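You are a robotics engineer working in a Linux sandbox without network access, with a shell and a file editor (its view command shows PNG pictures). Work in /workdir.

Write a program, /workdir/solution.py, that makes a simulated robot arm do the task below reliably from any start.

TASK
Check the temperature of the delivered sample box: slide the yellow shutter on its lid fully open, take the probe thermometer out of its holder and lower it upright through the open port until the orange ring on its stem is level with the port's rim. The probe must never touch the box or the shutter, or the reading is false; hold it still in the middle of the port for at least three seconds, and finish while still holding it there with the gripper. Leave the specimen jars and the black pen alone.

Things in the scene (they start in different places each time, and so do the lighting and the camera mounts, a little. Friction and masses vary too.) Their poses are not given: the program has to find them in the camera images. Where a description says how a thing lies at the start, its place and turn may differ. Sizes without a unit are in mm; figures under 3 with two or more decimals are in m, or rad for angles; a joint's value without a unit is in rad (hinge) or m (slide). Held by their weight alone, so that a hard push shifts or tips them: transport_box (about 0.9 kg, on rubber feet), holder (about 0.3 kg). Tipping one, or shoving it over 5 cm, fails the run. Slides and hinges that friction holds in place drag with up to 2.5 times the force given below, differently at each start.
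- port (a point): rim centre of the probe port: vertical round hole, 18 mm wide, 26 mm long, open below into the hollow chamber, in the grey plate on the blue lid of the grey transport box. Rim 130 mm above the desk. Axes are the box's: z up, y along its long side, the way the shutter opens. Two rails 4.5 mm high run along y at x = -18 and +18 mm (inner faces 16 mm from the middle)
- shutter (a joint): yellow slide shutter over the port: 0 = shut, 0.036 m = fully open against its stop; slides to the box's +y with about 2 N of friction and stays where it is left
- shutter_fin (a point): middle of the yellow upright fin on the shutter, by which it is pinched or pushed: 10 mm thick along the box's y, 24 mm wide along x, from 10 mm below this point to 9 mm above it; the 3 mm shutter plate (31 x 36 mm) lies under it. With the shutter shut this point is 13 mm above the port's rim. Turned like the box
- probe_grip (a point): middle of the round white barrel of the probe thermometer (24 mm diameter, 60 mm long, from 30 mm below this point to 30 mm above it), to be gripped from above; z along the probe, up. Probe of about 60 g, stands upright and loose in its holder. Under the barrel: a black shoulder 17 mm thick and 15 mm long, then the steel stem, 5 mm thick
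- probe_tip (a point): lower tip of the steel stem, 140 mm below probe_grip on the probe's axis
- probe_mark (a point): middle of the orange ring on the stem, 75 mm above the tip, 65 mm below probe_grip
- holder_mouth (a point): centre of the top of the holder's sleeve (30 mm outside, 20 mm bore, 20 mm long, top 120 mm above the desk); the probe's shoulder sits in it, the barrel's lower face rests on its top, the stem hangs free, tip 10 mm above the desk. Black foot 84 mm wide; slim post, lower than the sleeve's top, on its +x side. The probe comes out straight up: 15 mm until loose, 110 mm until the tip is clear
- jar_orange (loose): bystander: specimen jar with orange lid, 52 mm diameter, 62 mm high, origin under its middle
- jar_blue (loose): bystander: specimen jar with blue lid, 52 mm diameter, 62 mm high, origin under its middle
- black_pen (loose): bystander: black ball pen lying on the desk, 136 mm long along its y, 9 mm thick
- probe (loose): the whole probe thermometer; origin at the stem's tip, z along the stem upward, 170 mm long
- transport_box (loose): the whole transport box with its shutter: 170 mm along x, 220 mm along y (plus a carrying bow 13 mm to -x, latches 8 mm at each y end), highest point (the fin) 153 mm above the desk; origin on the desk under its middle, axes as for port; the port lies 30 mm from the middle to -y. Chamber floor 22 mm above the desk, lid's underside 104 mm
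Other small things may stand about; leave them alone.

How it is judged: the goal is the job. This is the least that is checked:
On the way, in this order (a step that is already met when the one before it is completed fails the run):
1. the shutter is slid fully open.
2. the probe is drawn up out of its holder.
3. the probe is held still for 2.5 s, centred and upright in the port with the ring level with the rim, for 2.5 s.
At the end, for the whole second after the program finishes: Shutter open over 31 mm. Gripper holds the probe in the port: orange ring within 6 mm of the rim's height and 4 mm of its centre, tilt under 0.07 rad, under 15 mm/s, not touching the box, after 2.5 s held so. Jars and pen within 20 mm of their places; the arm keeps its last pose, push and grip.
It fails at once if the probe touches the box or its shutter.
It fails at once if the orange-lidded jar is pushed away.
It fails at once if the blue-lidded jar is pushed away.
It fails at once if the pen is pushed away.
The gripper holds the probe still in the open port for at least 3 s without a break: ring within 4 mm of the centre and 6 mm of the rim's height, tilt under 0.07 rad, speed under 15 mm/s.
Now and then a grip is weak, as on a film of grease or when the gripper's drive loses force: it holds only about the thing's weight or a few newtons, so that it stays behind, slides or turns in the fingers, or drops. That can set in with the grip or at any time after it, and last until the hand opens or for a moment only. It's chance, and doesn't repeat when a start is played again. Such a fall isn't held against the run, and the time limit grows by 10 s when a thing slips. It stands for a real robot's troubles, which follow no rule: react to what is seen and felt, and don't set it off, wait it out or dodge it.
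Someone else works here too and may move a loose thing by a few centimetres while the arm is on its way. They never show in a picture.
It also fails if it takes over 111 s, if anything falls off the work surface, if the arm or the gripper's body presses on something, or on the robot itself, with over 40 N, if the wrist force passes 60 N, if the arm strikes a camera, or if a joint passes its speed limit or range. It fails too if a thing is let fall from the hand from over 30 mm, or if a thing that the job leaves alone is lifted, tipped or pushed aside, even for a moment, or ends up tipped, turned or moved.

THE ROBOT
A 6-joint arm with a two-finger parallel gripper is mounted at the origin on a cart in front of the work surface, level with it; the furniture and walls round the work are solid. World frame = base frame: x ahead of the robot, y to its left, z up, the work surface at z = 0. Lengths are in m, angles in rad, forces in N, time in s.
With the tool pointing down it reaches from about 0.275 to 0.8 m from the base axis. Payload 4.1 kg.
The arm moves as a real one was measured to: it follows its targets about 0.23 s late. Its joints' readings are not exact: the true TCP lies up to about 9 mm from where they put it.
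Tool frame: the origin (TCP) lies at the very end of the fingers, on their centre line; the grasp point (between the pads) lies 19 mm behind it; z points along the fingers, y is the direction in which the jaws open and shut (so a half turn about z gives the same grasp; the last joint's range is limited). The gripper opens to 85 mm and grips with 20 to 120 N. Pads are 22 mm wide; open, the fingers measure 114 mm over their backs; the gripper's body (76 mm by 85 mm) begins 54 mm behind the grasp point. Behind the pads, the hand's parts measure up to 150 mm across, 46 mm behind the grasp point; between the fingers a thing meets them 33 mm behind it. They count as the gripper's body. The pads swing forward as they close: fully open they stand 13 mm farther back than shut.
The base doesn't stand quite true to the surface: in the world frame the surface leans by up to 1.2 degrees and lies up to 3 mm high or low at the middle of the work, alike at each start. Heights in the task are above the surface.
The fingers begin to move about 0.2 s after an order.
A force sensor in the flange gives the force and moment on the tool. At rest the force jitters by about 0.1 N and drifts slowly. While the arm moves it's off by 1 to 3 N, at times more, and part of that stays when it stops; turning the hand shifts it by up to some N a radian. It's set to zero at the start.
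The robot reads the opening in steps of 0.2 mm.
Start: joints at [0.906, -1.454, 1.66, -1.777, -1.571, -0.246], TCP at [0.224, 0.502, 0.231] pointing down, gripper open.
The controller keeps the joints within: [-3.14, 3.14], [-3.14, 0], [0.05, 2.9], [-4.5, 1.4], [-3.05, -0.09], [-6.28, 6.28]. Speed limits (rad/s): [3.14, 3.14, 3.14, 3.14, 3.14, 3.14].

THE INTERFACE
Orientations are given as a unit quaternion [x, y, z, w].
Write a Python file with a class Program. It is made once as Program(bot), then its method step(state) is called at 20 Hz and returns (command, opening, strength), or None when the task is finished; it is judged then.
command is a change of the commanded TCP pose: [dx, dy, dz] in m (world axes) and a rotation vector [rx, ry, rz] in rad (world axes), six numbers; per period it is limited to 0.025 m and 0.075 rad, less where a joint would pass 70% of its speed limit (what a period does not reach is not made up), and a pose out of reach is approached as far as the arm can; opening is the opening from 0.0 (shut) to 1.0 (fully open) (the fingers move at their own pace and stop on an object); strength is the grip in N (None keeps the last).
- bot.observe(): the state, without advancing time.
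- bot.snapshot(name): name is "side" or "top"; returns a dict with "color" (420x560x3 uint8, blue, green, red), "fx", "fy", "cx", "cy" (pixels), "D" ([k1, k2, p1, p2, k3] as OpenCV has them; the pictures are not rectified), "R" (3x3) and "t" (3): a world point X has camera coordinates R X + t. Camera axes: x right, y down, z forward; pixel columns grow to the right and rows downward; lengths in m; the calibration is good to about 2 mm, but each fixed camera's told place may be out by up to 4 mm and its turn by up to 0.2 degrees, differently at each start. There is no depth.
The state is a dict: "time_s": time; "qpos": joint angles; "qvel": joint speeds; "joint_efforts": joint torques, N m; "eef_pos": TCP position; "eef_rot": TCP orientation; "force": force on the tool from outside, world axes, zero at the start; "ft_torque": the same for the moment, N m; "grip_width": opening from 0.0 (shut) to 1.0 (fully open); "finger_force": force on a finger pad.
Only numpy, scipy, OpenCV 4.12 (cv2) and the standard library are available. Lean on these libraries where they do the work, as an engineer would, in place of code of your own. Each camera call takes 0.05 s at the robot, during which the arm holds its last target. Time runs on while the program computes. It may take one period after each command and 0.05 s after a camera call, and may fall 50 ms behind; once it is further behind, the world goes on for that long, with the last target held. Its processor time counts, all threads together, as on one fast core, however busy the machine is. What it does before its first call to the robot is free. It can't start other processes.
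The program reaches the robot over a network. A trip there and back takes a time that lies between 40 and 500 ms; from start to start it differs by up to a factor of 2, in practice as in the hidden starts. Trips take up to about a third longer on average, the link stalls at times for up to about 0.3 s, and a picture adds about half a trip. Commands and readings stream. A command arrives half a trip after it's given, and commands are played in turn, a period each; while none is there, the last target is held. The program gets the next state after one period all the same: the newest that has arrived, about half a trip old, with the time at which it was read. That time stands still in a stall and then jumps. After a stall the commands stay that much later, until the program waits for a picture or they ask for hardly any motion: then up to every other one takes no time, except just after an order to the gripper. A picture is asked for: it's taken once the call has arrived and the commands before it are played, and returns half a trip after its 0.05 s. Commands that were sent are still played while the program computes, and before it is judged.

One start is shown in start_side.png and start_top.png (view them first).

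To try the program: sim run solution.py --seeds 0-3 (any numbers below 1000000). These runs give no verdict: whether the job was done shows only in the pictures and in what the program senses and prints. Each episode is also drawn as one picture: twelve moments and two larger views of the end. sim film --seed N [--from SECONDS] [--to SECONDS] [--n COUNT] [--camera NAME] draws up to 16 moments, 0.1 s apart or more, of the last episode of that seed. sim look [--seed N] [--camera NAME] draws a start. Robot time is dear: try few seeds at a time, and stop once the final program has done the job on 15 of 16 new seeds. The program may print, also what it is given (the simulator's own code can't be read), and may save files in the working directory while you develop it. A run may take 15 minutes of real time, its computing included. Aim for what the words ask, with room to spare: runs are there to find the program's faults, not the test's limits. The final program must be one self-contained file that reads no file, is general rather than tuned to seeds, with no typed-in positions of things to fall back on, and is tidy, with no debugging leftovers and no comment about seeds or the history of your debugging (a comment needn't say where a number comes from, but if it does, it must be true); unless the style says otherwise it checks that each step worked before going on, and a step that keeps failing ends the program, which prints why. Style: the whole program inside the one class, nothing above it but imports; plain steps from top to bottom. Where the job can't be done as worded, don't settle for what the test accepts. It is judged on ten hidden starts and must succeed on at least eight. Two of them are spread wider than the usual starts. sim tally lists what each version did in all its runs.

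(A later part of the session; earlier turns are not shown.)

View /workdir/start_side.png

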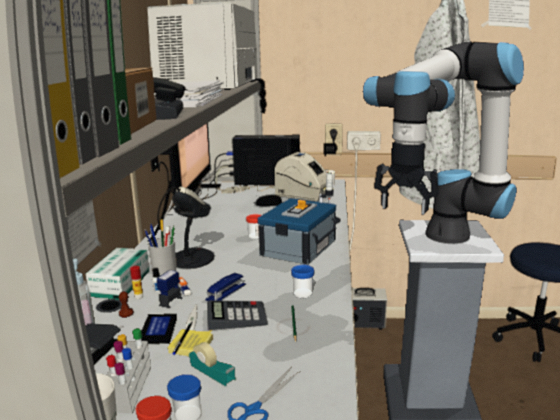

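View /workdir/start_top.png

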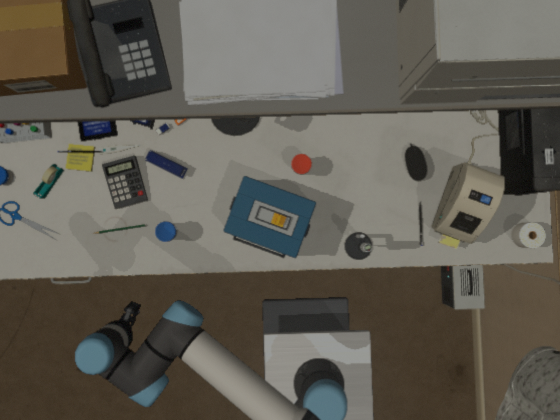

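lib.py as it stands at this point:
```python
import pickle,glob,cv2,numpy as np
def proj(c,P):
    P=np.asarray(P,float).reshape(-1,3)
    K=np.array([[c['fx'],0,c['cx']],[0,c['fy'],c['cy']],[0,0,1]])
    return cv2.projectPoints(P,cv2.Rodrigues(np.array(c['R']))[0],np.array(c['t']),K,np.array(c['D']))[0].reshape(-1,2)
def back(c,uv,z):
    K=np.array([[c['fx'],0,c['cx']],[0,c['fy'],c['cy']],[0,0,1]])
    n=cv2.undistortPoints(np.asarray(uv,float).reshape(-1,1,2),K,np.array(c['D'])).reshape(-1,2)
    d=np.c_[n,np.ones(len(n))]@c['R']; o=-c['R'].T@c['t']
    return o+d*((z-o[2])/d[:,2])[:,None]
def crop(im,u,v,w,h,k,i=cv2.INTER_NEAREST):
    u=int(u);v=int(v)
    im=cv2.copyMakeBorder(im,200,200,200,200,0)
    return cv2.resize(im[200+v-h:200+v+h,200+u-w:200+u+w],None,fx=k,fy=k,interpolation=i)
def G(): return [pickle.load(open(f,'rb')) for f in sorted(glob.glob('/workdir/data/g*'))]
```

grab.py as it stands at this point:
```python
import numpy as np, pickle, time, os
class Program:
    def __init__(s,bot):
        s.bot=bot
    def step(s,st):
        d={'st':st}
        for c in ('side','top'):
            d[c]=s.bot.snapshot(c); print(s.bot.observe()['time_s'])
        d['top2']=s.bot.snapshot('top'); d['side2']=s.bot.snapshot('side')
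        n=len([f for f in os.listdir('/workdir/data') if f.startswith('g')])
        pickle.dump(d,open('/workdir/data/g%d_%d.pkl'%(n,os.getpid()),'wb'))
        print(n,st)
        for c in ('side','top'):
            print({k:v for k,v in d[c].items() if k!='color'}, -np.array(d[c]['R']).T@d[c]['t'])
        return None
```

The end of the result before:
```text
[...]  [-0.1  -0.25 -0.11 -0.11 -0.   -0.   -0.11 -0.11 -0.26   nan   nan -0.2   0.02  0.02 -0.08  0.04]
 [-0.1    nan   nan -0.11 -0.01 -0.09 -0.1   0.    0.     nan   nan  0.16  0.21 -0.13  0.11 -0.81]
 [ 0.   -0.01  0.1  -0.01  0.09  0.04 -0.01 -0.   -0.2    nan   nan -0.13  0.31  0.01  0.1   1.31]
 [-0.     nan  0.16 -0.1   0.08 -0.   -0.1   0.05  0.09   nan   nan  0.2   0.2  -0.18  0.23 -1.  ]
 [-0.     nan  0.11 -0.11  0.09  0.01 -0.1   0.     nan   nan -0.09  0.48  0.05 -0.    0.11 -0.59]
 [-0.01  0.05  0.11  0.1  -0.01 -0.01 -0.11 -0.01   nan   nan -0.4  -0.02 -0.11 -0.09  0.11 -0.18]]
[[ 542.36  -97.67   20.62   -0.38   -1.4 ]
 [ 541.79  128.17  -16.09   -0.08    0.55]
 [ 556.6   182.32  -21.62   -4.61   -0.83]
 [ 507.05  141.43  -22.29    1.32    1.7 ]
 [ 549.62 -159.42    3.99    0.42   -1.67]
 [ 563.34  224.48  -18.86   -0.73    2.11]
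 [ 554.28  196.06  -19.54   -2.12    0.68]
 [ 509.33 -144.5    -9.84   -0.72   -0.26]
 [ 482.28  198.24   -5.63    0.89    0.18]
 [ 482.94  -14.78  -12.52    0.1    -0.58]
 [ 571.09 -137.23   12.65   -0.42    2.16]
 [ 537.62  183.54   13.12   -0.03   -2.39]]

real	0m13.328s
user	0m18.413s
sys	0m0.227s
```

```bash
cd /workdir; python3 -c "
from lib import *
L,P=pickle.load(open('data/e1_197.pkl','rb'))
S=[];T=[];U=[]
for p in [P[i] for i in (1,5,9,13)]:
    e=p['st']['eef_pos']
    for cam,out,w,k in (('side',S,40,5),('top',T,33,6)):
        im=p[cam]['color']; u,v=proj(p[cam],e+[0,0,.36])[0]
        c=crop(im,u,v,w,w,k)
        for h in (.30,.35,.4):
            q=(proj(p[cam],e+[0,0,h])[0]-[int(u)-w,int(v)-w]+.5)*k
            cv2.circle(c,tuple(q.astype(int)),2,(0,0,255),-1)
        out.append(cv2.resize(c,(400,400)))
for p in [P[i] for i in (12,13,14)]:
    u,v=proj(p['side'],p['st']['eef_pos']-[0,0,.05])[0]
    U.append(crop(p['side']['color'],u,v,13,35,10))
    U.append(crop(np.clip(128+3*(p['side']['color'].astype(int)-P[5 if p is P[12] else 0]['side']['color']),0,255).astype('uint8'),u,v,13,35,10))
U=cv2.resize(np.hstack(U),(1600,718))
cv2.imwrite('s.png',np.vstack([np.hstack(S),np.hstack(T),U]))
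"
```

View /workdir/s.png

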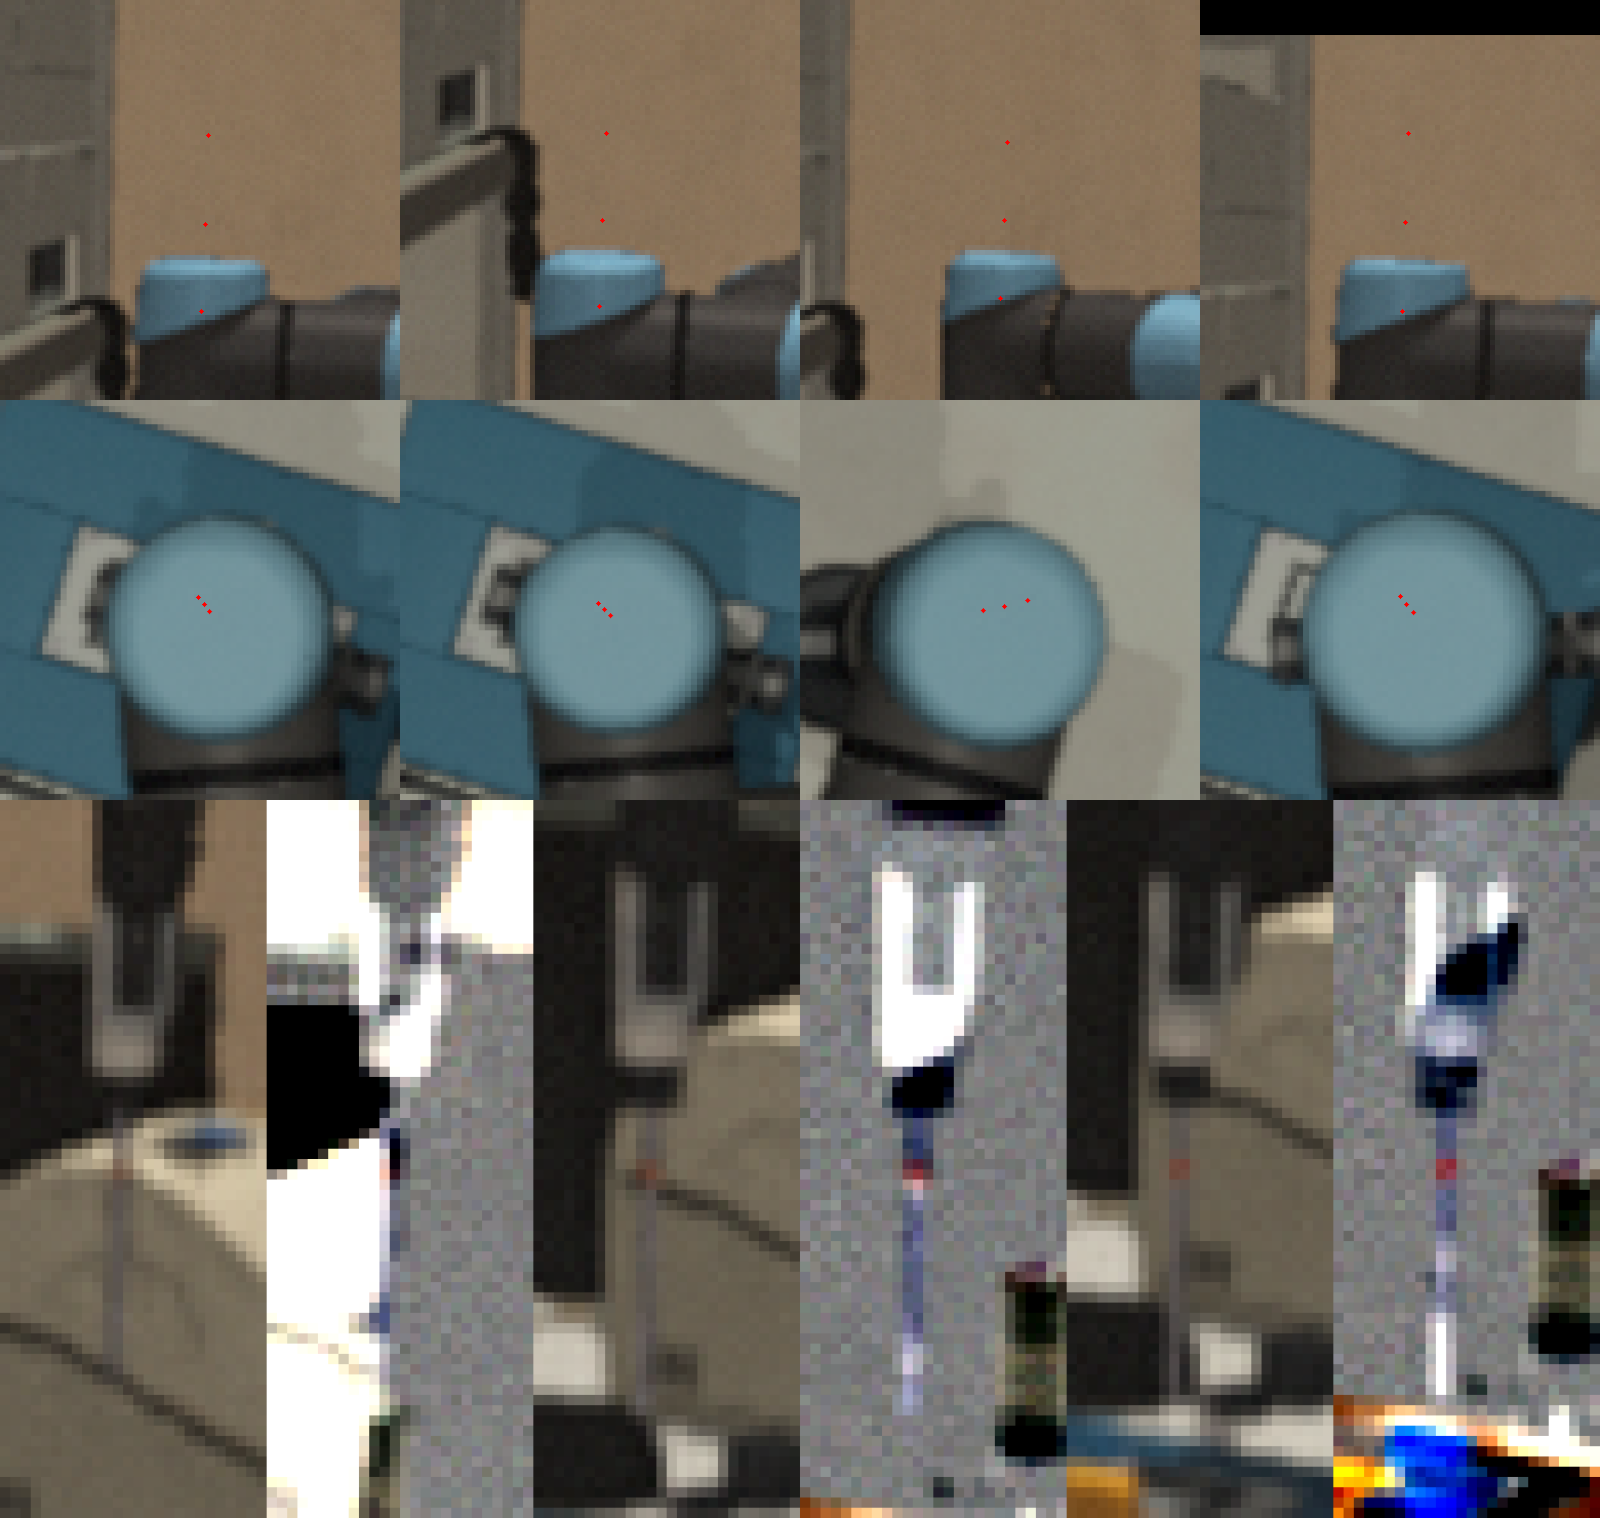

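```bash
cd /workdir; cat > solution.py <<'E'
import cv2
import numpy as np
from scipy.ndimage import map_coordinates
from scipy.optimize import least_squares
from scipy.spatial.transform import Rotation
from scipy.special import expit


class Program:
    """Opens the box's shutter and holds the probe thermometer in the port.

    Arm and cameras disagree by more than the port's clearance, so two frames are kept apart:
    "arm" is what the joints report, "scene" is what the top camera sees, and an offset is
    scene minus arm. The blue wrist cap gives the offset roughly, pinching the fin gives it
    exactly along the jaws, and the side camera measures the held probe across them.
    A pose is a pair (position, Rotation).
    """

    class Failed(Exception):
        """A step that cannot be completed."""

    PERIOD = 0.05
    TRIES = 4

    # The desk's lean against the robot's base, measured with the two cameras.
    DESK_NORMAL = np.array([0.008, 0.012, 1.0])
    DESK_POINT = np.array([0.5, 0.0, -0.001])

    # Box frame. Rectangles are (half width, least y, greatest y, height).
    LID = (0.0839, -0.1089, 0.1089, 0.126)
    PLATE = (0.0315, -0.0766, 0.0566, 0.130)
    PORT = np.array([0.0, -0.030, 0.130])
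    SHUTTER_MIDDLE = -0.028
    SHUTTER_TRAVEL = 0.036
    PINCH_HEIGHT = 0.141

    # Holder frame, and heights along the probe from its ring.
    FOOT_RADIUS = 0.042
    RING_IN_HOLDER = 0.085
    TIP, SHOULDER, BARREL = -0.075, 0.020, 0.035
    RING_BELOW_TCP = 0.056

    # Hand and arm.
    MAX_OPENING = 0.085
    CAP_ABOVE_TCP = 0.328
    TRAVEL_HEIGHT = 0.225
    CARRY_HEIGHT = 0.330
    LEAST_REACH = 0.30

    def __init__(self, bot):
        self.bot = bot
        self.state = bot.observe()
        self.position = np.array(self.state["eef_pos"])
        self.rotation = Rotation.from_quat(self.state["eef_rot"])
        self.opening, self.strength = 0.5, 40.0
        self.up = self.DESK_NORMAL / np.linalg.norm(self.DESK_NORMAL)
        self.lean = Rotation.from_rotvec(np.cross([0, 0, 1], self.up))
        self.side_shift = np.zeros(2)
        self.cap_bias = np.zeros(3)
        self.script = self.job()

    def step(self, state):
        self.state = state
        try:
            return next(self.script), self.opening, self.strength
        except StopIteration:
            print("Done: the probe is held in the port.")
        except self.Failed as reason:
            print(f"Stopped: {reason}.")
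        return None

    # ---------------------------------------------------------------- the job

    def job(self):
        self.box, self.shutter = self.find_box(self.look("top"))
        yield from self.open_shutter()
        for _ in range(self.TRIES):
            if (yield from self.take_probe()) and (yield from self.insert_probe()):
                return
        raise self.Failed("the probe keeps slipping")

    def open_shutter(self):
        """Pinch the fin, slide it to its stop, and learn the offset at the box from it."""
        before = yield from self.survey_box(self.TRAVEL_HEIGHT)
        for _ in range(self.TRIES):
            along = self.box[1].apply([0, 1, 0])
            fin = self.place(self.box, [0, self.PORT[1] + self.shutter, self.PINCH_HEIGHT])
            self.opening = 0.040 / self.MAX_OPENING
            yield from self.move(fin + 0.05 * self.up, self.hand_rotation())
            side = self.look("side")
            offset = self.find_offset(self.look("top"), side)
            if self.box_moved(before, side):
                before = yield from self.survey_box(self.TRAVEL_HEIGHT)
                continue

            # Closing a little ahead of the fin draws the shutter open instead of shoving the box.
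            yield from self.move(fin - offset + 0.025 * self.up + 0.002 * along, settle=False)
            yield from self.move(self.position - 0.025 * self.up, speed=0.04)
            rest = self.state["force"].copy()
            yield from self.grip(0.0, 40.0)
            if self.holds(0.010):
                yield from self.slide_to_stop(along, rest)
            pinched = self.state["eef_pos"].copy() if self.holds(0.010) else None
            yield from self.grip(0.030, 40.0)
            yield from self.move(self.position + 0.06 * self.up, settle=False)

            before = yield from self.survey_box(self.TRAVEL_HEIGHT)
            if pinched is None or self.shutter < self.SHUTTER_TRAVEL - 0.002:
                continue
            along = self.box[1].apply([0, 1, 0])
            fin = self.place(self.box, [0, self.PORT[1] + self.SHUTTER_TRAVEL, self.PINCH_HEIGHT])
            error = (fin - pinched - offset) @ along
            self.note("pinch", offset=offset, error=error, shutter=self.shutter)
            if abs(error) < 0.008:
                self.cap_bias = error * along
                self.box_offset = offset + self.cap_bias
                return
        raise self.Failed("the shutter does not open fully")

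    def slide_to_stop(self, along, rest):
        """Slide the pinched fin until the stop resists, bearing down so that the box stays put."""
        left = self.SHUTTER_TRAVEL - self.shutter - 0.002
        yield from self.move(self.position - 0.0005 * self.up, settle=False)
        yield from self.move(self.position + max(left - 0.004, 0) * along, speed=0.02, settle=False)
        for _ in range(70):
            if (rest - self.state["force"]) @ along > 7.5:
                break
            yield from self.shift(0.003 * self.PERIOD * along)
        # Give way to the load, so that the hand ends up where the fin really is.
        for _ in range(30):
            load = np.clip(self.state["force"] - rest, -20, 20)
            yield from self.shift(7e-5 * self.PERIOD * load)

    def take_probe(self):
        """Grip the barrel and draw the probe out. True if it came along firmly."""
        self.opening = 0.060 / self.MAX_OPENING
        for _ in range(self.TRIES):
            self.holder = self.find_holder(self.look("top"), near=None)
            yield from self.stand_back(self.holder, self.TRAVEL_HEIGHT)
            self.holder = self.find_holder(self.look("top"), near=None)
            self.holder_view = self.look("side")
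            yield from self.move(self.holder + self.TRAVEL_HEIGHT * self.up - self.box_offset)
            side = self.look("side")
            self.holder_offset = self.find_offset(self.look("top"), side)
            if not self.moved(self.holder_view, side, self.holder + 0.135 * self.up, 0.018, 0.035):
                break
        else:
            raise self.Failed("the holder does not stay in one place")
        self.note("holder", holder=self.holder, offset=self.holder_offset)
        foot = self.holder - self.holder_offset
        yield from self.move(foot + 0.205 * self.up, settle=False)
        yield from self.move(foot + (self.RING_IN_HOLDER + self.RING_BELOW_TCP) * self.up, speed=0.07)
        yield from self.grip(0.0, 80.0)
        if not self.holds(0.024):
            yield from self.grip(0.060, 40.0)
            yield from self.move(foot + self.TRAVEL_HEIGHT * self.up)
            return False
        yield from self.move(self.position + 0.02 * self.up, speed=0.04, settle=False)
        yield from self.move(foot + self.CARRY_HEIGHT * self.up, speed=0.12)
        self.ring_in_hand = np.array([0, 0, self.RING_BELOW_TCP])
        self.axis_in_hand = np.array([0, 0, -1.0])
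        found = self.measure_probe(self.holder_view, self.holder_offset)
        return found is not None

    def insert_probe(self):
        """Lower the probe into the port and hold it there. True if it stayed in place."""
        for _ in range(self.TRIES):
            before = yield from self.survey_box(self.CARRY_HEIGHT)
            port = self.place(self.box, self.PORT)
            yield from self.place_ring(port + 0.140 * self.up - self.box_offset, speed=0.15)
            if self.measure_probe(before, self.box_offset) is None:
                raise self.Failed("probe not seen")
            if not self.box_moved(before, self.last_side):
                break
        for height in (0.105, 0.085, 0.025, 0.0):
            yield from self.place_ring(port + height * self.up - self.box_offset, speed=0.04)
            self.measure_probe(before, self.box_offset, floor=port[2] + 0.015)
            self.note("cap", offset=self.find_offset(self.look("top"), self.last_side), box=self.box_offset)
        start = self.state["time_s"]
        while self.state["time_s"] < start + 3.5:
            yield from self.wait(0.1)
            self.measure_probe(before, self.box_offset, floor=port[2] + 0.015)
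        return True

    def survey_box(self, height):
        """Locate the box from a place where the hand does not hide it. Returns the side picture."""
        yield from self.stand_back(self.place(self.box, self.PORT), height)
        self.box, self.shutter = self.find_box(self.look("top"))
        side = self.look("side")
        self.align_side(side)
        self.note("box", pos=self.box[0], yaw=self.box[1].as_rotvec()[2], shutter=self.shutter, shift=self.side_shift / 1000)
        return side

    def note(self, *a, **k):
        pass

    # ---------------------------------------------------------------- motion

    def shift(self, change):
        self.position = self.position + change
        yield np.r_[change, 0, 0, 0]

    def wait(self, seconds):
        for _ in range(round(seconds / self.PERIOD)):
            yield np.zeros(6)

    def move(self, target, rotation=None, speed=0.22, settle=True):
        """Move smoothly along a line, keeping out of the circle that the arm cannot reach."""
        start, first = self.position, self.rotation
        turn = np.zeros(3) if rotation is None else (rotation * first.inv()).as_rotvec()
        distance = np.linalg.norm(target - start)
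        seconds = max(distance / speed, 2.0 * np.sqrt(distance), np.linalg.norm(turn) / 0.7, 0.2)
        for u in np.linspace(0, 1, int(seconds / self.PERIOD) + 2)[1:]:
            share = u * u * (3 - 2 * u)
            position = start + share * (target - start)
            position[:2] *= max(1.0, self.LEAST_REACH / np.linalg.norm(position[:2]))
            turned = Rotation.from_rotvec(share * turn) * first
            command = np.r_[position - self.position, (turned * self.rotation.inv()).as_rotvec()]
            self.position, self.rotation = position, turned
            yield command
        if settle:
            yield from self.settle()

    def settle(self):
        for _ in range(60):
            lag = (Rotation.from_quat(self.state["eef_rot"]) * self.rotation.inv()).magnitude()
            if np.linalg.norm(self.state["eef_pos"] - self.position) < 0.0004 and lag < 0.002:
                return
            yield np.zeros(6)
        if np.linalg.norm(self.state["eef_pos"] - self.position) > 0.002:
            raise self.Failed("the arm does not reach its target")

    def stand_back(self, point, height):
        """Wait on the robot's side of a point, where both cameras see past the hand."""
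        yield from self.move(np.array([point[0] - 0.10, point[1], height]), self.hand_rotation())

    def hand_rotation(self):
        """Fingers down, jaws along the box's y."""
        flip = 0 if self.box[1].apply([1, 0, 0])[0] > 0 else np.pi
        return self.box[1] * Rotation.from_euler("xz", [np.pi, flip])

    def place_ring(self, target, speed):
        """Bring the held probe upright, with its ring at a point of the arm frame."""
        upright = Rotation.align_vectors([[0, 0, -1]], [self.axis_in_hand])[0]
        rotation = self.hand_rotation() * upright
        yield from self.move(target - rotation.apply(self.ring_in_hand), rotation, speed)

    def grip(self, width, strength):
        """Order an opening and wait until the fingers have moved and come to rest."""
        self.opening, self.strength = width / self.MAX_OPENING, strength
        widths = [self.state["grip_width"]]
        for _ in range(50):
            yield np.zeros(6)
            widths.append(self.state["grip_width"])
            if np.ptp(widths) > 0.02 and len(widths) > 9 and np.ptp(widths[-9:]) < 0.004:
                return

    def holds(self, width):
        return abs(self.state["grip_width"] * self.MAX_OPENING - width) < 0.003

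    # ---------------------------------------------------------------- camera geometry

    def look(self, name):
        view = dict(self.bot.snapshot(name))
        view["name"] = name
        view["image"] = view["color"].astype(np.float32)
        view["K"] = np.array([[view["fx"], 0, view["cx"]], [0, view["fy"], view["cy"]], [0, 0, 1]])
        view["eye"] = -view["R"].T @ view["t"]
        return view

    def project(self, view, points):
        local = np.asarray(points) @ view["R"].T + view["t"]
        x, y = local[..., 0] / local[..., 2], local[..., 1] / local[..., 2]
        k1, k2, p1, p2, k3 = view["D"]
        r2 = x * x + y * y
        radial = 1 + r2 * (k1 + r2 * (k2 + r2 * k3))
        u = view["fx"] * (x * radial + 2 * p1 * x * y + p2 * (r2 + 2 * x * x)) + view["cx"]
        v = view["fy"] * (y * radial + 2 * p2 * x * y + p1 * (r2 + 2 * y * y)) + view["cy"]
        return np.stack([u, v], axis=-1) + self.side_shift * (view["name"] == "side")

    def unproject(self, view, pixels, point, normal):
        """Where the pixels' rays meet a plane."""
        pixels = np.reshape(pixels, (-1, 1, 2)) - self.side_shift * (view["name"] == "side")
        flat = cv2.undistortPoints(pixels, view["K"], view["D"]).reshape(-1, 2)
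        rays = np.c_[flat, np.ones(len(flat))] @ view["R"]
        return view["eye"] + rays * ((point - view["eye"]) @ normal / (rays @ normal))[:, None]

    @staticmethod
    def sample(channel, pixels):
        return map_coordinates(channel, [pixels[..., 1], pixels[..., 0]], order=1, mode="nearest")

    def find_edges(self, channel, pixels, normals, reach):
        """The steepest rise of a channel along each normal: its pixel and its size."""
        steps = np.arange(-reach - 0.7, reach + 0.75, 0.1)
        profiles = self.sample(channel, pixels[:, None] + steps[:, None] * normals[:, None])
        rises = profiles[:, 14:] - profiles[:, :-14]
        weights = np.maximum(rises - 0.6 * rises.max(axis=1, keepdims=True), 1e-9)
        where = weights @ steps[7:-7] / weights.sum(axis=1)
        return pixels + where[:, None] * normals, rises.max(axis=1)

    @staticmethod
    def place(pose, points):
        return pose[1].apply(points) + pose[0]

    def on_desk(self, x, y):
        x, y = np.broadcast_arrays(x, y)
        drop = (x - self.DESK_POINT[0]) * self.up[0] + (y - self.DESK_POINT[1]) * self.up[1]
        return np.stack([x, y, self.DESK_POINT[2] - drop], axis=-1)

    def desk_grid(self, spacing):
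        """Points covering the desk within the arm's reach."""
        return self.on_desk(np.arange(0.28, 0.80, spacing)[:, None], np.arange(-0.55, 0.60, spacing))

    def balanced(self, top):
        """The top picture, scaled so that the desk is a grey of 100."""
        pixels = self.project(top, self.desk_grid(0.02))
        desk = [np.median(self.sample(top["image"][..., c], pixels)) for c in range(3)]
        return top["image"] * np.float32(100 / np.array(desk))

    # ---------------------------------------------------------------- seeing the box

    def box_pose(self, x, y, yaw):
        return self.on_desk(x, y), self.lean * Rotation.from_rotvec([0, 0, yaw])

    @staticmethod
    def outline(rectangle, grow=0.0):
        """Points along a rectangle's sides and their outward normals, in the box frame."""
        half, low, high, height = rectangle
        corners = np.array([[half, low], [half, high], [-half, high], [-half, low], [half, low]])
        shares = np.linspace(0.12, 0.88, 20)[:, None]
        points = np.vstack([a + shares * (b - a) for a, b in zip(corners, corners[1:])])
        normals = np.repeat([[1.0, 0, 0], [0, 1, 0], [-1, 0, 0], [0, -1, 0]], 20, axis=0)
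        return np.c_[points, np.full(80, height)] + grow * normals, normals

    def box_edges(self, view, pose, reach):
        """Measure where the blue of the lid ends: model points, found pixels, image normals."""
        eye = pose[1].inv().apply(view["eye"] - pose[0])
        lid, lid_out = self.outline(self.LID)
        far = np.sum((eye - lid) * lid_out, axis=1) < 0
        plate, plate_out = self.outline(self.PLATE)
        plate[np.sum((eye - plate) * plate_out, axis=1) > 0, 2] = self.LID[3]
        points, to_blue = np.vstack([lid[far], plate]), np.vstack([-lid_out[far], plate_out])
        pixels = self.project(view, self.place(pose, points))
        ahead = self.project(view, self.place(pose, points + 0.001 * np.cross([0, 0, 1], to_blue))) - pixels
        normals = np.c_[-ahead[:, 1], ahead[:, 0]] / np.linalg.norm(ahead, axis=1)[:, None]
        blue = view["image"][..., 0] - view["image"][..., 2]
        found, size = self.find_edges(blue, pixels, normals, reach)
        good = size > 0.4 * np.median(size)
        return points[good], found[good], normals[good]

    def find_box(self, top):
        """The box's pose and how far its shutter is open."""
        b, g, r = cv2.split(self.balanced(top))
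        blue = np.clip((b - r) / (b + r + 1) / 0.2, 0, 1)
        yellow = np.clip((np.minimum(r, g) - b) / 50, 0, 1)
        _, _, stats, centres = cv2.connectedComponentsWithStats(np.uint8(yellow > 0.5))
        plane = self.DESK_POINT + 0.133 * self.up, self.up

        # Round each yellow patch, try every turn and opening for a blue lid with a grey plate.
        inside = np.vstack([self.outline(self.LID, -0.005)[0], self.outline(self.PLATE, 0.005)[0]])[::2]
        outside = np.vstack([self.outline(self.LID, 0.008)[0], self.outline(self.PLATE, -0.005)[0]])[::2]
        yaws = np.radians(np.arange(-180, 180, 3))[:, None, None]
        middles = self.SHUTTER_MIDDLE + np.linspace(0, self.SHUTTER_TRAVEL, 10)
        model = np.vstack([inside, outside]) @ [1, 1j, 0]
        spread = (model - 1j * middles[:, None]) * np.exp(1j * yaws)
        best = (0.5, None)
        for centre in centres[(stats[:, 4] > 60) & (stats[:, 4] < 300)]:
            patch = self.unproject(top, centre, *plane)[0]
            points = patch + np.stack([spread.real, spread.imag, 0 * spread.real - 0.005], axis=-1)
            values = self.sample(blue, self.project(top, points))
            scores = values[..., :len(inside)].mean(axis=2) - values[..., len(inside):].mean(axis=2)
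            i, j = np.unravel_index(scores.argmax(), scores.shape)
            if scores[i, j] > best[0]:
                yaw = yaws[i, 0, 0]
                origin = patch - 0.133 * self.up - middles[j] * np.array([-np.sin(yaw), np.cos(yaw), 0])
                best = (scores[i, j], [origin[0], origin[1], yaw], centre)
        if best[1] is None:
            raise self.Failed("the box is not to be seen")
        _, guess, centre = best

        for reach in (3.0, 1.5):
            points, found, normals = self.box_edges(top, self.box_pose(*guess), reach)
            guess = least_squares(
                lambda p: np.sum((self.project(top, self.place(self.box_pose(*p), points)) - found) * normals, axis=1),
                guess, loss="cauchy", f_scale=0.3, x_scale=[0.003, 0.003, 0.03]).x
        pose = self.box_pose(*guess)

        window = np.round(centre) + np.mgrid[-12:13, -12:13].reshape(2, -1).T
        weights = np.maximum(self.sample(yellow, window) - 0.3, 0)
        middle = self.unproject(top, weights @ window / weights.sum(), *plane)[0]
        return pose, pose[1].inv().apply(middle - pose[0])[1] - self.SHUTTER_MIDDLE

    def align_side(self, side):
        """Shift the side camera's picture so that it agrees with the top camera about the box."""
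        b, _, r = cv2.split(side["image"])
        blue = np.clip((b - r) / (b + r + 1) / 0.3, 0, 1)
        self.side_shift = np.zeros(2)
        shifts = np.mgrid[-8:9, -8:9].reshape(2, -1).T
        scores = 0
        for rectangle, grow, sign in ((self.LID, -0.008, 1), (self.LID, 0.008, -1),
                                      (self.PLATE, 0.010, 1), (self.PLATE, -0.006, -1)):
            pixels = self.project(side, self.place(self.box, self.outline(rectangle, grow)[0]))
            scores = scores + sign * self.sample(blue, pixels + shifts[:, None]).mean(axis=1)
        self.side_shift = shifts[scores.argmax()].astype(float)
        for reach in (2.5, 1.5, 1.5):
            points, found, normals = self.box_edges(side, self.box, reach)
            gaps = found - self.project(side, self.place(self.box, points))
            self.side_shift = self.side_shift + least_squares(
                lambda s: np.sum((gaps - s) * normals, axis=1), [0, 0], loss="cauchy", f_scale=0.3).x

    def moved(self, before, now, centre, half_width, half_height):
        """Whether the patch of the side picture round a point has shifted."""
        corners = self.project(now, centre + np.outer([1, -1], [half_width, 0, half_height]))
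        (u0, v0), (u1, v1) = np.sort(np.round(corners).astype(int), axis=0)
        match = cv2.matchTemplate(now["image"][v0 - 4:v1 + 5, u0 - 4:u1 + 5],
                                  before["image"][v0:v1 + 1, u0:u1 + 1], cv2.TM_CCOEFF_NORMED)
        self.note("moved", here=match[4, 4] / 1000, best=match.max() / 1000)
        return match[4, 4] < max(match.max(), 0.6)

    def box_moved(self, before, now):
        return self.moved(before, now, self.place(self.box, [0, 0, 0.115]), 0.08, 0.035)

    # ---------------------------------------------------------------- seeing the holder and the hand

    def find_holder(self, top, near):
        """The middle of the holder's foot: a dark disc of known size on the desk."""
        grey = self.balanced(top).mean(axis=2)
        grid = self.desk_grid(0.002)
        dark = np.clip((80 - self.sample(grey, self.project(top, grid))) / 35, 0, 1)
        angles = np.linspace(0, 2 * np.pi, 48, endpoint=False)
        spokes = np.c_[np.cos(angles), np.sin(angles), 0 * angles]
        padded, (rows, columns) = np.pad(dark, 30, mode="edge"), dark.shape
        scores = 0
        for spoke in spokes[::2, :2] / 0.002:
            (a, b), (c, d) = np.round(30 + np.outer([-0.004, 0.005] + np.array(self.FOOT_RADIUS), spoke)).astype(int)
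            scores = scores + padded[a:a + rows, b:b + columns] * (1 - padded[c:c + rows, d:d + columns]) / 24
        self.note("foot", score=scores.max() / 1000)
        if scores.max() < 0.45:
            raise self.Failed("the holder is not to be seen")
        centre = grid[np.unravel_index(scores.argmax(), scores.shape)]
        for reach in (2.0, 1.2):
            pixels = self.project(top, centre + self.FOOT_RADIUS * spokes)
            normals = pixels - self.project(top, centre)
            found, size = self.find_edges(grey, pixels, normals / np.linalg.norm(normals, axis=1)[:, None], reach)
            rim = self.unproject(top, found[size > 0.4 * np.median(size)], centre + 0.003 * self.up, self.up)
            fit = least_squares(lambda p: np.linalg.norm(rim[:, :2] - p[:2], axis=1) - p[2],
                                [*centre[:2], self.FOOT_RADIUS], loss="cauchy", f_scale=0.0007).x
            centre = self.on_desk(*fit[:2])
        return centre

    def find_offset(self, top, side):
        """Scene minus arm at the hand's present place, from the flat blue cap on the wrist."""
        expected = self.position - self.rotation.apply([0, 0, self.CAP_ABOVE_TCP])
        u, v = np.round(self.project(top, expected)).astype(int)
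        patch = top["image"][v - 40:v + 41, u - 40:u + 41]
        colour = np.median(patch[36:45, 36:45], axis=(0, 1))
        alike = np.uint8(np.abs(patch / colour - 1).max(axis=2) < 0.16)
        alike = cv2.morphologyEx(alike, cv2.MORPH_OPEN, cv2.getStructuringElement(cv2.MORPH_ELLIPSE, (11, 11)))
        _, labels, stats, centres = cv2.connectedComponentsWithStats(alike)
        label = labels[40, 40]
        if label == 0 or not 450 < stats[label, 4] < 1500:
            raise self.Failed("the wrist is not where the joints put it")
        pixel = centres[label] + [u - 40, v - 40]
        cap = self.unproject(top, pixel, expected, self.up)[0]

        # From the side, the cap's outline is the far rim of its top.
        away = (cap - side["eye"]) * [1, 1, 0]
        away /= np.linalg.norm(away)
        rim = cap + 0.028 * away + np.linspace(-0.012, 0.012, 9)[:, None] * np.cross(away, self.up)
        blue = side["image"][..., 0] - side["image"][..., 2]
        found, _ = self.find_edges(blue, self.project(side, rim), np.tile([0.0, 1.0], (9, 1)), 6.0)
        rise = np.median((self.unproject(side, found, rim[4], away) - rim) @ self.up)
        cap = self.unproject(top, pixel, expected + rise * self.up, self.up)[0]
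        return cap - expected + self.cap_bias

    # ---------------------------------------------------------------- seeing the probe

    def measure_probe(self, background, offset, floor=-np.inf):
        """Fit the probe's outline to what has changed in the side picture."""
        side = self.last_side = self.look("side")
        hand = self.position + offset, self.rotation
        ring = self.place(hand, self.ring_in_hand)
        axis = hand[1].apply(self.axis_in_hand)
        sight = ring - side["eye"]
        away = sight * [1, 1, 0] / np.linalg.norm(sight[:2])
        right, vertical = np.cross(away, [0, 0, 1]), np.array([0, 0, 1.0])
        dip = -sight[2] / np.linalg.norm(sight[:2])
        blur = 0.36 * np.linalg.norm(sight) / side["fx"]
        whole = ring[2] + self.TIP + 0.03 > floor

        def pixels_of(x, z):
            return self.project(side, ring + x[..., None] * right + z[..., None] * vertical)

        guess = np.array([0.0, 0.0, np.arctan2(axis @ right, axis[2])])
        if whole:
            change = np.minimum(np.linalg.norm(side["image"] - background["image"], axis=2), 25)
            xs, tilts, depths = np.meshgrid(np.arange(-0.014, 0.0141, 0.001), np.arange(-0.5, 0.5, 0.01),
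                                            np.linspace(0.075, 0.135, 21), indexing="ij")
            grasp = self.place(hand, [0, 0, -0.019]) - ring
            x, z = grasp @ right + xs - depths * np.sin(tilts), grasp[2] - depths * np.cos(tilts)
            left, middle, beside = (self.sample(change, pixels_of(x + d, z)) for d in (-0.007, 0, 0.007))
            ridge = (middle - np.maximum(left, beside)).mean(axis=2)
            i, j = np.unravel_index(ridge.argmax(), ridge.shape)
            x0, guess[2] = grasp @ right + xs[i, j, 0], tilts[i, j, 0]
            line = np.array([np.sin(guess[2]), np.cos(guess[2])])
            candidates = [x0, grasp[2]] - np.arange(0.060, 0.130, 0.001)[:, None] * line
        else:
            line = np.array([np.sin(guess[2]), np.cos(guess[2])])
            candidates = np.arange(-0.020, 0.010, 0.001)[:, None] * line
        grey, red = side["image"].mean(axis=2), side["image"][..., 2] - side["image"][..., 1]

        def profile(channel, height):
            return self.sample(channel, pixels_of(*(candidates + height * line).T))

        likeness = np.log((profile(grey, self.BARREL + 0.001) + 10) / (profile(grey, self.BARREL - 0.008) + 10))
        if whole:
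            likeness += (profile(red, 0) - np.maximum(profile(red, 0.009), profile(red, -0.009))) / 15
        guess[:2] = candidates[likeness.argmax()]

        centre = np.round(pixels_of(guess[:1], guess[1:2])[0]).astype(int)
        pixels = centre + np.mgrid[-20:21, -20:36].reshape(2, -1).T
        points = self.unproject(side, pixels, ring, away)
        flat = np.c_[(points - ring) @ right, points[:, 2] - ring[2]]

        def along_across(p):
            x, z = (flat - p[:2]).T
            return x * np.sin(p[2]) + z * np.cos(p[2]), x * np.cos(p[2]) - z * np.sin(p[2])

        t, s = along_across(guess)
        near = (t > self.TIP - 0.008) & (t < self.BARREL + 0.008) & (points[:, 2] > floor)
        near &= np.abs(s) < np.where(t > 0.012, 0.017, 0.009)
        flat, (u, v) = flat[near], pixels[near].T
        seen, behind = side["image"][v, u], background["image"][v, u]

        def explain(p):
            t, s = along_across([p[0], p[1], p[2] if whole else guess[2]])
            covers, free = [], np.ones(len(t))
            for radius, low, high in ((0.012, self.BARREL, 1), (0.0085, self.SHOULDER, 1),
                                      (0.0027, -0.003, 0.003), (0.0025, self.TIP, 1)):
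                front = t + dip * np.sqrt(np.maximum(radius ** 2 - s ** 2, 0))
                cover = expit((s + radius) / blur) - expit((s - radius) / blur)
                cover *= expit((front - low) / blur) - expit((front - high) / blur)
                covers.append(np.minimum(cover, free))
                free = free - covers[-1]
            design = np.c_[np.transpose(covers), covers[0] * s / 0.012]
            rest = seen - free[:, None] * behind
            colours = np.linalg.solve(design.T @ design + 0.01 * np.eye(5), design.T @ rest)
            return (rest - design @ colours).ravel(), colours

        fit = least_squares(lambda p: explain(p)[0], guess, loss="soft_l1", f_scale=4.0,
                            x_scale=[0.001, 0.001, 0.02], max_nfev=15).x
        residual, colours = explain(fit)
        quality = 1 - np.abs(residual).sum() / np.abs(seen - behind).sum()
        tilt = fit[2] if whole else guess[2]
        ends = fit[:2] + np.outer([0, 0.05], [np.sin(tilt), np.cos(tilt)])
        low, high = self.unproject(side, pixels_of(*ends.T), hand[0], hand[1].apply([0, 1, 0]))
        ring_in_hand = hand[1].inv().apply(low - hand[0])
        axis_in_hand = hand[1].inv().apply(high - low) / np.linalg.norm(high - low)
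        self.note("probe", ring=ring_in_hand, tilt=axis_in_hand[0], q=quality / 1000, whole=whole / 1000, col=colours[:4].round().ravel() / 1000)
        if not self.holds(0.024):
            return None
        if whole:
            self.ring_in_hand, self.axis_in_hand = ring_in_hand, axis_in_hand
        return ring_in_hand
E
cat > mkdev.py <<'E'
import sys
src=open('/workdir/solution.py').read().replace('class Program:','class Base:')
src+='''
import pickle,os,time
class Program(Base):
    def __init__(s,bot):
        s.L=[];s.P=[];s.N=[];super().__init__(bot)
    def note(s,tag,**k):
        np.set_printoptions(suppress=True,linewidth=200)
        s.N.append((len(s.P),tag,k))
        print('%5.1f'%s.state['time_s'],tag,' '.join('%s=%s'%(a,np.round(np.array(b)*1e3,2 if np.size(b)==1 else 1)) for a,b in k.items()))
    def look(s,name):
        v=super().look(name); s.P.append(dict(v={k:x for k,x in v.items() if k!='image'},pos=s.position.copy(),rot=s.rotation.as_quat(),st=s.state,shift=s.side_shift.copy())); s.dump(); return v
    def dump(s,force=False):
        if not hasattr(s,'fn'): s.fn='/workdir/data/r_%d.pkl'%(abs(s.P[0]['v']['eye'][0])*1e6%1e5); print(s.fn); s.f=open(s.fn,'wb'); s.k=0;s.kl=0
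        pickle.dump((s.L[s.kl:],s.P[s.k:],s.N),s.f); s.f.flush(); s.k=len(s.P); s.kl=len(s.L)
    def step(s,st):
        s.L.append(dict(st,cmd=s.position.copy(),o=s.opening))
        r=super().step(st)
        if r is None or len(s.L)%20==0: s.dump()
        return r
'''
if len(sys.argv)>1: src+=open(sys.argv[1]).read()
open('/workdir/dev.py','w').write(src)
E
cat >> lib.py <<'E'
def load(fn):
    L=[];P=[];f=open(fn,'rb')
    while True:
        try: a,b,N=pickle.load(f)
        except Exception: break
        L+=a;P+=b
    return L,P,N
class Bot:
    def observe(s): return dict(eef_pos=np.zeros(3),eef_rot=np.array([1.,0,0,0]),time_s=0,grip_width=.27)
    def snapshot(s,n): return s.d[n]
def prog():
    import solution
    p=solution.Program(Bot())
    np.set_printoptions(suppress=True,linewidth=200,precision=2)
    p.note=lambda tag,**k:print('   ',tag,' '.join('%s=%s'%(a,np.round(np.array(b)*1e3,2)) for a,b in k.items()))
    return p
E
cat > t1.py <<'E'
from lib import *
import time
from scipy.spatial.transform import Rotation as Ro
p=prog()
for d in G():
    p.bot.d=d;t=time.time();top=p.look('top');p.box,sh=p.find_box(top);t1=time.time();p.align_side(p.look('side'));t2=time.time();h=p.find_holder(top,None)
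    print(p.box[0]*1e3,np.degrees(p.box[1].as_rotvec()[2]).round(2),round(sh*1e3,2),p.side_shift,h*1e3,np.array([t1-t,t2-t1,time.time()-t2]))
L,P=pickle.load(open('data/e1_197.pkl','rb'))
p.bot.d=P[0];p.box,sh=p.find_box(p.look('top'));p.align_side(p.look('side'));bg=p.look('side')
for d in P[1:]:
    p.bot.d=d;p.position=d['st']['eef_pos'];p.rotation=Ro.from_quat(d['st']['eef_rot'])
    o=p.find_offset(p.look('top'),p.look('side'));print(d['tag'],o*1e3)
    if d['tag'] in('overprobe','lifted'):
        b,sh=p.find_box(p.look('top'));print(b[0]*1e3,sh*1e3)
        top=p.look('top');X,Y=np.meshgrid(np.arange(-.011,.0111,.0005),np.arange(-.041,-.0189,.0005));w=p.sample(top['image'][...,2],p.project(top,p.place(b,np.c_[X.ravel(),Y.ravel(),X.ravel()*0+.13])));w=np.clip(np.percentile(w,85)-w-15,0,None);print('port',w@X.ravel()/w.sum()*1e3,w@Y.ravel()/w.sum()*1e3)
    if d['tag'] in('lifted','overport','overport2'):
        p.ring_in_hand=np.array([0,0,.05]);p.axis_in_hand=np.array([0,0,-1.]);t=time.time();p.measure_probe(bg,o);print(time.time()-t)
E
python3 t1.py
```

```text
    foot score=0.95
[542.36 -97.76  -0.17] 20.58 2.13 [-0.4  -1.48] [491.71 140.69  -2.62] [0.06 0.01 0.02]
    foot score=0.88
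[541.78 128.14  -2.87] -16.14 1.81 [-0.11  0.45] [ 408.13 -206.93    2.22] [0.05 0.01 0.02]
    foot score=0.91
[556.58 182.26  -3.64] -21.62 -0.18 [-4.66 -0.9 ] [ 454.11 -150.2     1.17] [0.05 0.01 0.02]
    foot score=0.89
[507.04 141.38  -2.75] -22.29 -1.75 [1.2  1.67] [ 484.51 -183.7     1.33] [0.05 0.01 0.02]
    foot score=0.99
[ 549.62 -159.48    0.52] 3.88 1.06 [ 0.47 -1.86] [434.46  81.48  -1.45] [0.05 0.01 0.02]
    foot score=0.89
[563.31 224.43  -4.2 ] -18.76 1.59 [-0.78  2.04] [427.91 -15.56  -0.24] [0.05 0.01 0.02]
    foot score=0.96
[554.28 196.07  -3.79] -19.48 2.11 [-2.21  0.62] [524.8  -26.66  -0.88] [0.05 0.01 0.02]
    foot score=0.95
[ 509.27 -144.59    0.66] -9.88 2.87 [-0.63 -0.38] [556.95  99.21  -2.65] [0.05 0.01 0.02]
    foot score=0.9
[482.26 198.21  -3.24] -5.62 2.91 [0.92 0.13] [ 477.56 -138.      0.84] [0.05 0.01 0.02]
    foot score=0.96
[482.91 -14.85  -0.69] -12.42 0.37 [ 0.32 -0.75] [499.64 164.03  -2.97] [0.05 0.01 0.02]
    foot score=0.93
[ 571.09 -137.3     0.08] 12.66 2.26 [-0.44  2.06] [486.71 214.34  -3.47] [0.05 0.01 0.02]
    foot score=0.88
[537.65 183.49  -3.5 ] 13.17 -1.12 [ 0.02 -2.5 ] [ 443.85 -221.19    2.1 ] [0.05 0.01 0.02]
above [-8.15 -3.13  3.73]
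lid150 [-7.37 -2.82  3.65]
touched [-7.47 -2.64  3.39]
open [-7.97 -3.24  3.38]
down [-7.55 -3.01  3.63]
pinched [-7.56 -2.94  3.51]
slid [-6.85 -3.64  3.99]
released [-6.75 -3.4   4.11]
overprobe [-9.95 -0.11  3.53]
[559.18 208.84  -3.98] 28.550000568991408
port 0.11162704587085227 -29.06025251564744
atprobe [-9.44 -0.5   3.7 ]
gripped [-9.21 -0.4   3.44]
lifted [-10.02  -0.15   3.27]
[559.19 208.85  -3.98] 28.525817349402118
port 0.08397353993599424 -29.066035210690504
    probe ring=[ 9.14 -0.   52.93] tilt=-2.18 q=0.71 whole=1.0 col=[105. 117. 126.  23.  25.  27.  77. 108. 148.  73.  74.  80.]
0.03449201583862305
overport [-8.52 -3.05  3.45]
    probe ring=[10.14 -0.   53.  ] tilt=-3.19 q=0.78 whole=1.0 col=[106. 118. 127.  27.  29.  31.  27.  50.  99.  83.  84.  90.]
0.02872943878173828
overport2 [-8.32 -3.1   3.69]
    probe ring=[ 9.95 -0.   53.29] tilt=6.52 q=0.54 whole=1.0 col=[107. 118. 127.  29.  32.  34.  46.  68. 130.  81.  81.  87.]
0.03037881851196289
```

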